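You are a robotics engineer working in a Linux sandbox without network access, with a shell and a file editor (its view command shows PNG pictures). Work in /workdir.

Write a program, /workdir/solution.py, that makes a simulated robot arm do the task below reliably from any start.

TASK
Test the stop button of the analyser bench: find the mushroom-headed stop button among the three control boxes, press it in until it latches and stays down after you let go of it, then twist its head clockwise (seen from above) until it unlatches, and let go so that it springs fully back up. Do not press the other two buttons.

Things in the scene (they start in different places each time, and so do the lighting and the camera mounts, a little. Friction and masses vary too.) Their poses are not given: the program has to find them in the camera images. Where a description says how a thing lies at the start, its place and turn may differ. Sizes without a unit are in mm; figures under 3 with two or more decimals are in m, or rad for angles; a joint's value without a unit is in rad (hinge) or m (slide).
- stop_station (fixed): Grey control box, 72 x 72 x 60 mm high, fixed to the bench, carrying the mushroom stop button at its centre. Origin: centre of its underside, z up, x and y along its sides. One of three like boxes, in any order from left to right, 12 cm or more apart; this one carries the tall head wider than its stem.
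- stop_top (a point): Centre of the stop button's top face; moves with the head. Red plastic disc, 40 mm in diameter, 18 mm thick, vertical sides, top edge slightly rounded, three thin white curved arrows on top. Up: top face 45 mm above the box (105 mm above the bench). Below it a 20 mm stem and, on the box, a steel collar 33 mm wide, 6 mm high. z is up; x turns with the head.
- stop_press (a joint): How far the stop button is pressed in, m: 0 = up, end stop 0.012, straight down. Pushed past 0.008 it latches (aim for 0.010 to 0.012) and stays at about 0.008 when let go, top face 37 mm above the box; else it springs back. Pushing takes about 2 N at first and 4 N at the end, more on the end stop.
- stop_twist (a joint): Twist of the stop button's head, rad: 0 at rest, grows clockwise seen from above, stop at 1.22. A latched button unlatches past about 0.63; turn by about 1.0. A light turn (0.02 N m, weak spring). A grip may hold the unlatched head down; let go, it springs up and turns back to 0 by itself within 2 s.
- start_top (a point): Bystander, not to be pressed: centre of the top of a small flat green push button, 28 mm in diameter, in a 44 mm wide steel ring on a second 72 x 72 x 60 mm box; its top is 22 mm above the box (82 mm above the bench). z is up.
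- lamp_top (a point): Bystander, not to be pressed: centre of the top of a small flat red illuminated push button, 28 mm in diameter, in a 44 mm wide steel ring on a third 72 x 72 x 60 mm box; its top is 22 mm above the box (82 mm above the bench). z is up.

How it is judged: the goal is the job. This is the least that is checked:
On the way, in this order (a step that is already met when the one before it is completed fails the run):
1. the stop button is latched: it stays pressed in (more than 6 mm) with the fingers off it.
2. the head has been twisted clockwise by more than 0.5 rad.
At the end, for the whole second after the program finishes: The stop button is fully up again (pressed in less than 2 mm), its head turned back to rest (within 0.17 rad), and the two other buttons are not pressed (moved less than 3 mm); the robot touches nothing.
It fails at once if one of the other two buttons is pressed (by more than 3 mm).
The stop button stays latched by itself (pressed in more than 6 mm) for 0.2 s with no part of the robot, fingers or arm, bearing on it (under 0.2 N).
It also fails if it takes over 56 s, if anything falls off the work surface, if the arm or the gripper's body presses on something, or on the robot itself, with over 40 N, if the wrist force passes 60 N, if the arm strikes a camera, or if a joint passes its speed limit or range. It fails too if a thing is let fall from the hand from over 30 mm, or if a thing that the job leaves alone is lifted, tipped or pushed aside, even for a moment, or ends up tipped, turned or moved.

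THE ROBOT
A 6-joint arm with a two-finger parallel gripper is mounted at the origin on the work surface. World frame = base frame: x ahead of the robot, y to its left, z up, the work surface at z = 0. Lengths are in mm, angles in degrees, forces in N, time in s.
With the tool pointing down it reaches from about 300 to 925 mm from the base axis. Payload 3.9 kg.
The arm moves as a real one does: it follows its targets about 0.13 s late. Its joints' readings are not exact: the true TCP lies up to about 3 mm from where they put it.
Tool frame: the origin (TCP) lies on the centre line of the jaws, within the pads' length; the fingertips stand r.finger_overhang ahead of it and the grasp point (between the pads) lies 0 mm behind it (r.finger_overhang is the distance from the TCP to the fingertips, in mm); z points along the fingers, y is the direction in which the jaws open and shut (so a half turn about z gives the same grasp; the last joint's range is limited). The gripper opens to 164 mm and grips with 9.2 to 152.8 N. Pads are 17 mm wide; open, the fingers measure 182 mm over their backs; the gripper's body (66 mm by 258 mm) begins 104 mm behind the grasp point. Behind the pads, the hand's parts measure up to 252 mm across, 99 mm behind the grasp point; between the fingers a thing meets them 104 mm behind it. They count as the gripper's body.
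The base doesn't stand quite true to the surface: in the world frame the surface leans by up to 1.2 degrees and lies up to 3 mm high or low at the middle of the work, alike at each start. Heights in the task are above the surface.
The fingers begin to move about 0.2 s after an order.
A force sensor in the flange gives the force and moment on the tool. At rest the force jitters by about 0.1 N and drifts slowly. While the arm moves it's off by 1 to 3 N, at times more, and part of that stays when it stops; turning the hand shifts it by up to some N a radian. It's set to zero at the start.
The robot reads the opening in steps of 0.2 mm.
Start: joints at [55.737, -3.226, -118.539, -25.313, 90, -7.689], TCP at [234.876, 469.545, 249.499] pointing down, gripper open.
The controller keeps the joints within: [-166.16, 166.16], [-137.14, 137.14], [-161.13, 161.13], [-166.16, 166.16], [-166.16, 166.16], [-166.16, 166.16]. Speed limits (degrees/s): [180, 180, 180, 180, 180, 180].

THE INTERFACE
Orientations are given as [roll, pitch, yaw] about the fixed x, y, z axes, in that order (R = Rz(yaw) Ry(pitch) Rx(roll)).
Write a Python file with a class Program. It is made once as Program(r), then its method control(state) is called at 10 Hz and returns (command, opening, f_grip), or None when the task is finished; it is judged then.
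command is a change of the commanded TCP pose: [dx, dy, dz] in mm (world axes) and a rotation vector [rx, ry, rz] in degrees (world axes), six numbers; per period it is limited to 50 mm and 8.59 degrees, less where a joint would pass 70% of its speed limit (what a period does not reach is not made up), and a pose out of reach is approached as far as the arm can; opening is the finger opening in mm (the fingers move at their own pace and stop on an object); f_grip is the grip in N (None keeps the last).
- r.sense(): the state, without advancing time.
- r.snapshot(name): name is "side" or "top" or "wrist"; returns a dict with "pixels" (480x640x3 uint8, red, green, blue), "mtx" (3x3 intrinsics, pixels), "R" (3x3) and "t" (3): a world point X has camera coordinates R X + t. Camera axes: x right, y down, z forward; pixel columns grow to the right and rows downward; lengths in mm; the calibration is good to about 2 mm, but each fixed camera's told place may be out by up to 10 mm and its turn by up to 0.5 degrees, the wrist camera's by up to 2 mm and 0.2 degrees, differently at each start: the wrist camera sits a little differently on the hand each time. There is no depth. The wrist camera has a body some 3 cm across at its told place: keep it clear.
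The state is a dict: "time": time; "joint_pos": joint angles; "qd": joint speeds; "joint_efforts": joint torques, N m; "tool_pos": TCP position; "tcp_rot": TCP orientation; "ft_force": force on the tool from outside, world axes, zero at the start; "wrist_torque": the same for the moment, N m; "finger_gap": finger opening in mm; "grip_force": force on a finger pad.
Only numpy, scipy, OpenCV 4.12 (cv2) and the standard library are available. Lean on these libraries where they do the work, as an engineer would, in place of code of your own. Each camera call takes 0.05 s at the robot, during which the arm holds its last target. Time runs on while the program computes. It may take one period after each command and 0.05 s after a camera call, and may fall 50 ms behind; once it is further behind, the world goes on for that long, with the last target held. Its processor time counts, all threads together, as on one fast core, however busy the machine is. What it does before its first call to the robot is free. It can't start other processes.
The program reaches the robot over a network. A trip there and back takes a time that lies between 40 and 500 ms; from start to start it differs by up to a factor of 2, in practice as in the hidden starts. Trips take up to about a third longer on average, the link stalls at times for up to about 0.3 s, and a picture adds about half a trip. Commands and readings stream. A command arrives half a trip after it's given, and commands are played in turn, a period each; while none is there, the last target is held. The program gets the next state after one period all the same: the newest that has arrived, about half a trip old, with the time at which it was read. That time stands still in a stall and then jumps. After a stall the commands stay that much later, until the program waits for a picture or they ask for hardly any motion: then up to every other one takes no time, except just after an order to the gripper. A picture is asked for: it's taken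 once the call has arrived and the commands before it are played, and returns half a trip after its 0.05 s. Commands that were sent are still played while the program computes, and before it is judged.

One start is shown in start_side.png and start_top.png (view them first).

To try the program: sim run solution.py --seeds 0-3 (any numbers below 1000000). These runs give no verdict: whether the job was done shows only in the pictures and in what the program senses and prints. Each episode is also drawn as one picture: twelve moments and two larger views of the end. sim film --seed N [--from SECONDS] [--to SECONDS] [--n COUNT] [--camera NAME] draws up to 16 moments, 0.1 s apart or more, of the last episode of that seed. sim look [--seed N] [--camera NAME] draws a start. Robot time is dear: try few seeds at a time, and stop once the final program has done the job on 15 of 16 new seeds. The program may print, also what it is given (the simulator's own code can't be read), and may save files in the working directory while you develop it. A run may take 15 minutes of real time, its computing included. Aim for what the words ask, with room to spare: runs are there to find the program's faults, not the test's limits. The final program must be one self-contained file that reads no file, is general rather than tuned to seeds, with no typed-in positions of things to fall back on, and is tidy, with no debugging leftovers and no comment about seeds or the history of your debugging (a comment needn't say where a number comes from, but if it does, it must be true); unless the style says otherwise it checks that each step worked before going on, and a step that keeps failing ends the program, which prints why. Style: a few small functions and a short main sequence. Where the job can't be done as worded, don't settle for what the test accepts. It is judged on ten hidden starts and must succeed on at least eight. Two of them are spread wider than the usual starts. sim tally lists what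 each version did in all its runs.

View /workdir/start_side.png

View /workdir/start_top.png

```bash
cd /workdir; ls -la; sim --help; sim run --help; sim look --help; sim film --help
```

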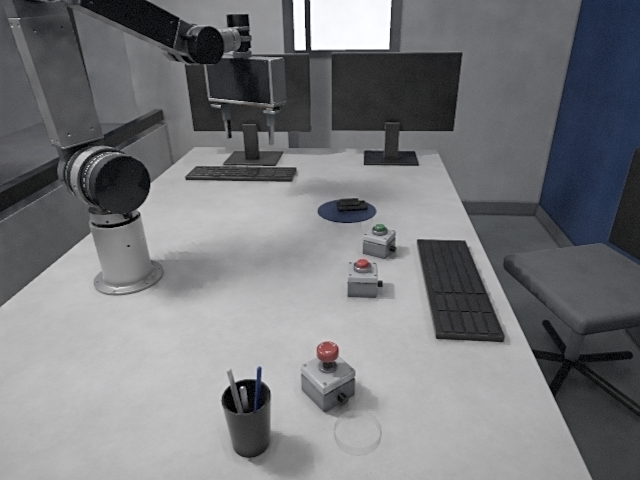

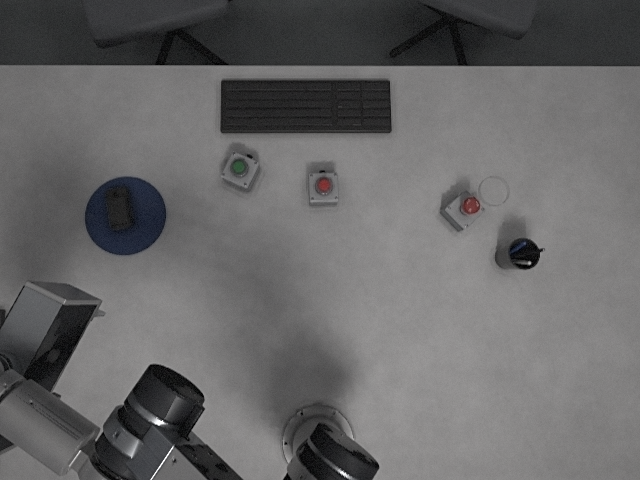

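```text
total 760
drwxr-xr-x  3 agent agent   4096 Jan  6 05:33 .
drwxr-xr-x 23 root  root    4096 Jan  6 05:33 ..
drwxr-xr-x  2 agent agent   4096 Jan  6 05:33 pics
-rw-r--r--  1 agent agent 370783 Jan  1  1970 start_side.png
-rw-r--r--  1 agent agent 390384 Jan  1  1970 start_top.png
usage: sim [-h] {run,look,film,tally} ...

positional arguments:
  {run,look,film,tally}

options:
  -h, --help            show this help message and exit
usage: sim run [-h] [--seeds SEEDS] [--film] program

positional arguments:
  program

options:
  -h, --help     show this help message and exit
  --seeds SEEDS
  --film
usage: sim look [-h] [--seed SEED] [--camera CAMERA]

options:
  -h, --help       show this help message and exit
  --seed SEED
  --camera CAMERA
usage: sim film [-h] [--seed SEED] [--from START] [--to STOP] [--n N]
                [--camera CAMERA]

options:
  -h, --help       show this help message and exit
  --seed SEED
  --from START
  --to STOP
  --n N
  --camera CAMERA
```

```bash
cd /workdir; for s in 1 2 3 4 5 6; do for c in top side; do sim look --seed $s --camera $c; done; done; sim look --seed 1 --camera wrist; ls pics; python3 -c "import cv2,scipy;print(cv2.__version__,scipy.__version__)"
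```

```text
picture: /workdir/pics/look_1.png
picture: /workdir/pics/look_2.png
picture: /workdir/pics/look_3.png
picture: /workdir/pics/look_4.png
picture: /workdir/pics/look_5.png
picture: /workdir/pics/look_6.png
picture: /workdir/pics/look_7.png
picture: /workdir/pics/look_8.png
picture: /workdir/pics/look_9.png
picture: /workdir/pics/look_10.png
picture: /workdir/pics/look_11.png
picture: /workdir/pics/look_12.png
picture: /workdir/pics/look_13.png
look_1.png
look_10.png
look_11.png
look_12.png
look_13.png
look_2.png
look_3.png
look_4.png
look_5.png
look_6.png
look_7.png
look_8.png
look_9.png
4.12.0 1.16.1
```

```bash
cd /workdir; python3 -c "
import cv2,numpy as np
im=[cv2.imread(f'pics/look_{i}.png') for i in range(1,14)]
print([i.shape for i in im])
cv2.imwrite('m_top.png',np.vstack([np.hstack(im[0:6:2]),np.hstack(im[6:12:2])]))
cv2.imwrite('m_side.png',np.vstack([np.hstack(im[1:6:2]),np.hstack(im[7:12:2])]))
"
```

View /workdir/m_top.png

View /workdir/m_side.png

View /workdir/pics/look_13.png

```text
[(480, 640, 3), (480, 640, 3), (480, 640, 3), (480, 640, 3), (480, 640, 3), (480, 640, 3), (480, 640, 3), (480, 640, 3), (480, 640, 3), (480, 640, 3), (480, 640, 3), (480, 640, 3), (480, 640, 3)]
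```

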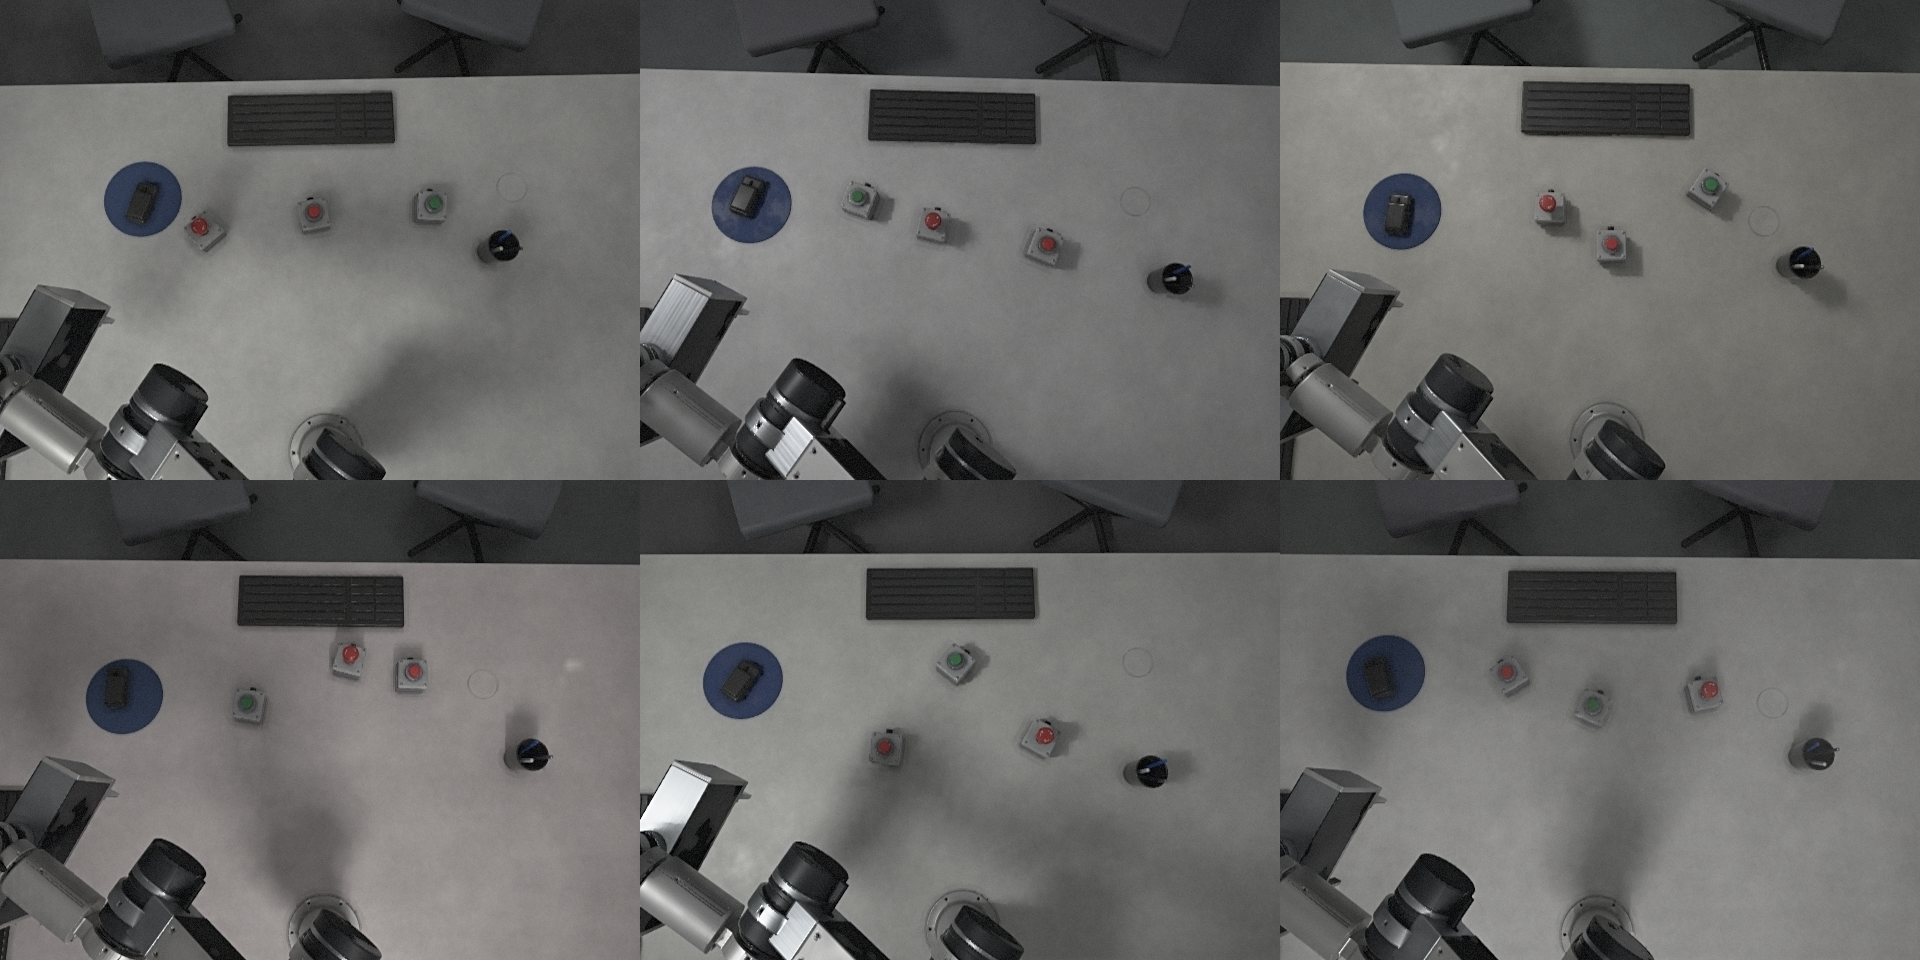

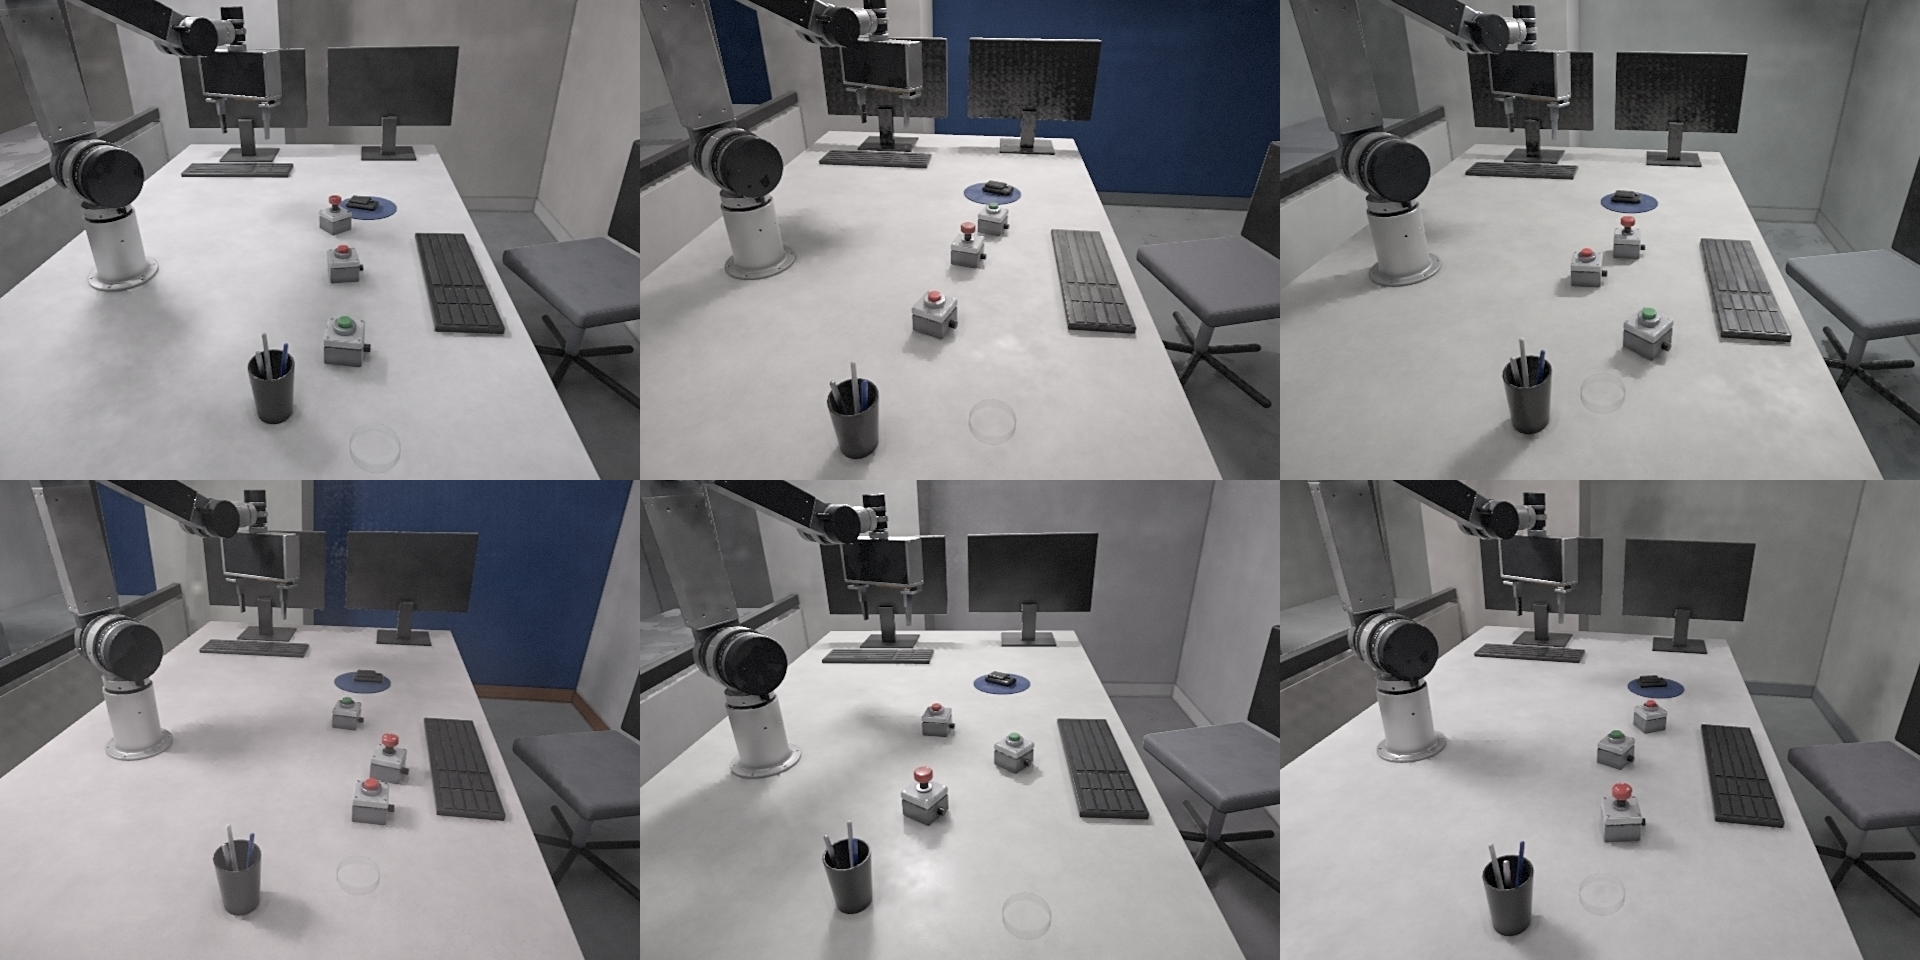

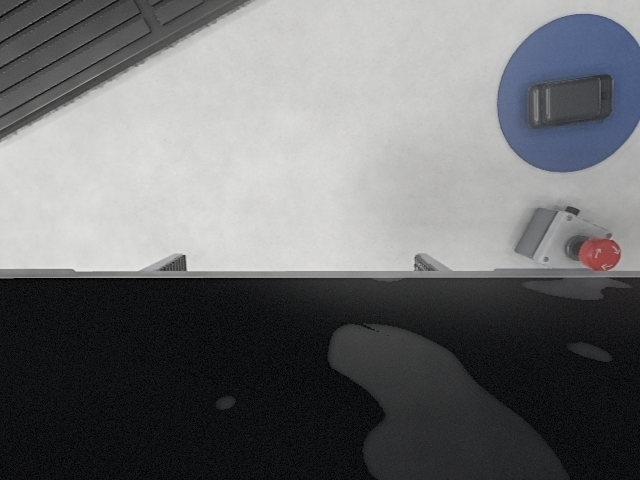

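```bash
cd /workdir; mkdir -p dev; cat > dev/probe.py <<'E'
import numpy as np, pickle
np.set_printoptions(precision=3,suppress=True)
class Program:
    def __init__(s,r):
        s.r=r; s.n=0
        st=r.sense(); print(st, r.finger_overhang, [a for a in dir(r) if a[0]!='_'])
        d={}
        for c in ('top','side','wrist'):
            p=r.snapshot(c); d[c]=p
            print(c,p['mtx'],p['R'],p['t'],-p['R'].T@p['t'],r.sense()['time'],p.keys())
        pickle.dump((st,d),open('/workdir/dev/probe.pk','wb'))
    def control(s,st):
        s.n+=1
        print(round(st['time'],2),st['finger_gap'],st['grip_force'],np.array(st['ft_force']))
        if s.n==25:
            import cv2
            cv2.imwrite('/workdir/dev/closed.png',s.r.snapshot('wrist')['pixels'][...,::-1])
            return None
        return [0]*6,0,20
E
sim run dev/probe.py --seeds 1
```

```text
seed 1: ran (4.28 s)
  peaks (forces smoothed over 0.04 s; joint_speed as a share of its limit): {'wrist_N': 0.04, 'joint_speed': 0.0}
  printed:
    {'time': 0.0, 'joint_pos': array([  55.738,   -3.221, -118.576,  -25.29 ,   90.001,   -7.688]), 'qd': array([-0.027, -0.018, -0.073, -0.034,  0.09 ,  0.07 ]), 'joint_efforts': array([ -0.036, -31.092,  29.633,  -7.854,   0.034,   0.049]), 'tool_pos': array([234.642, 469.214, 249.019]), 'tcp_rot': array([-179.99 ,    0.064,   63.426]), 'ft_force': array([0., 0., 0.]), 'wrist_torque': array([0.009, 0.006, 0.003]), 'grip_force': 0.0, 'finger_gap': 164.052} 11.0 ['PlanningError', 'finger_overhang', 'sense', 'snapshot']
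    top [[491.834   0.    312.588]
     [  0.    491.834 232.84 ]
     [  0.      0.      1.   ]] [[-0.02  -1.    -0.002]
     [-0.984  0.02  -0.177]
     [ 0.177 -0.002 -0.984]] [  44.592  507.268 1159.863] [ 294.567   36.683 1231.453] 0.1083 dict_keys(['pixels', 'mtx', 'R', 't'])
    side [[466.533   0.    319.113]
     [  0.    466.533 240.69 ]
     [  0.      0.      1.   ]] [[ 0.996  0.083 -0.032]
     [ 0.01  -0.457 -0.889]
     [-0.088  0.885 -0.456]] [-506.485   80.925 1202.691] [ 610.049 -985.879  604.501] 0.25 dict_keys(['pixels', 'mtx', 'R', 't'])
    wrist [[332.391   0.    320.099]
     [  0.    332.391 234.387]
     [  0.      0.      1.   ]] [[ 0.894 -0.449  0.001]
     [-0.441 -0.878  0.189]
     [-0.084 -0.169 -0.982]] [-11.983 490.514 574.007] [275.003 522.289 470.977] 0.3917 dict_keys(['pixels', 'mtx', 'R', 't'])
    0.39 164.052 0.0 [-0.072 -0.052 -0.156]
    0.5 164.052 0.0 [ 0.169 -0.072  0.221]
    0.59 164.052 0.0 [-0.187 -0.054 -0.027]
    0.69 162.31599999999997 0.0 [-0.064 -0.039  0.032]
    0.79 150.381 0.0 [-0.092  0.211 -0.01 ]
    0.9 134.54 0.0 [-0.02  -0.058 -0.048]
    0.99 120.86899999999999 0.0 [-0.065 -0.052 -0.439]
    1.09 105.89599999999999 0.0 [-0.045  0.162  0.245]
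    1.2 89.83800000000001 0.0 [-0.198  0.128 -0.086]
    1.29 76.167 0.0 [-0.036  0.297  0.203]
    1.4 60.108999999999995 0.0 [-0.129 -0.064  0.198]
    1.47 50.126999999999995 0.0 [0.109 0.189 0.05 ]
    1.59 31.465 0.0 [-0.151  0.104  0.294]
    1.7 15.406999999999998 0.0 [-0.013  0.092  0.01 ]
    1.79 3.2549999999999994 0.0 [-0.228  0.115  0.032]
    1.89 0.434 0.0 [ 0.062  0.07  -0.108]
    2.0 0.434 0.0 [ 0.009 -0.119  0.044]
    2.1 0.434 0.0 [0.061 0.059 0.581]
    2.19 0.434 0.0 [-0.145  0.045  0.221]
    2.3 0.434 0.0 [ 0.241  0.161 -0.138]
    2.4 0.434 0.0 [-0.327 -0.034  0.214]
    2.5 0.434 0.0 [-0.05  -0.009  0.04 ]
    2.59 0.434 0.0 [-0.016  0.194 -0.099]
    2.7 0.434 0.0 [-0.209  0.179  0.097]
    2.8 0.434 0.0 [-0.068  0.05  -0.024]
seed 1 drawn, picture: /workdir/pics/film_1_1.png
1 run
```

View /workdir/dev/closed.png

View /workdir/pics/film_1_1.png

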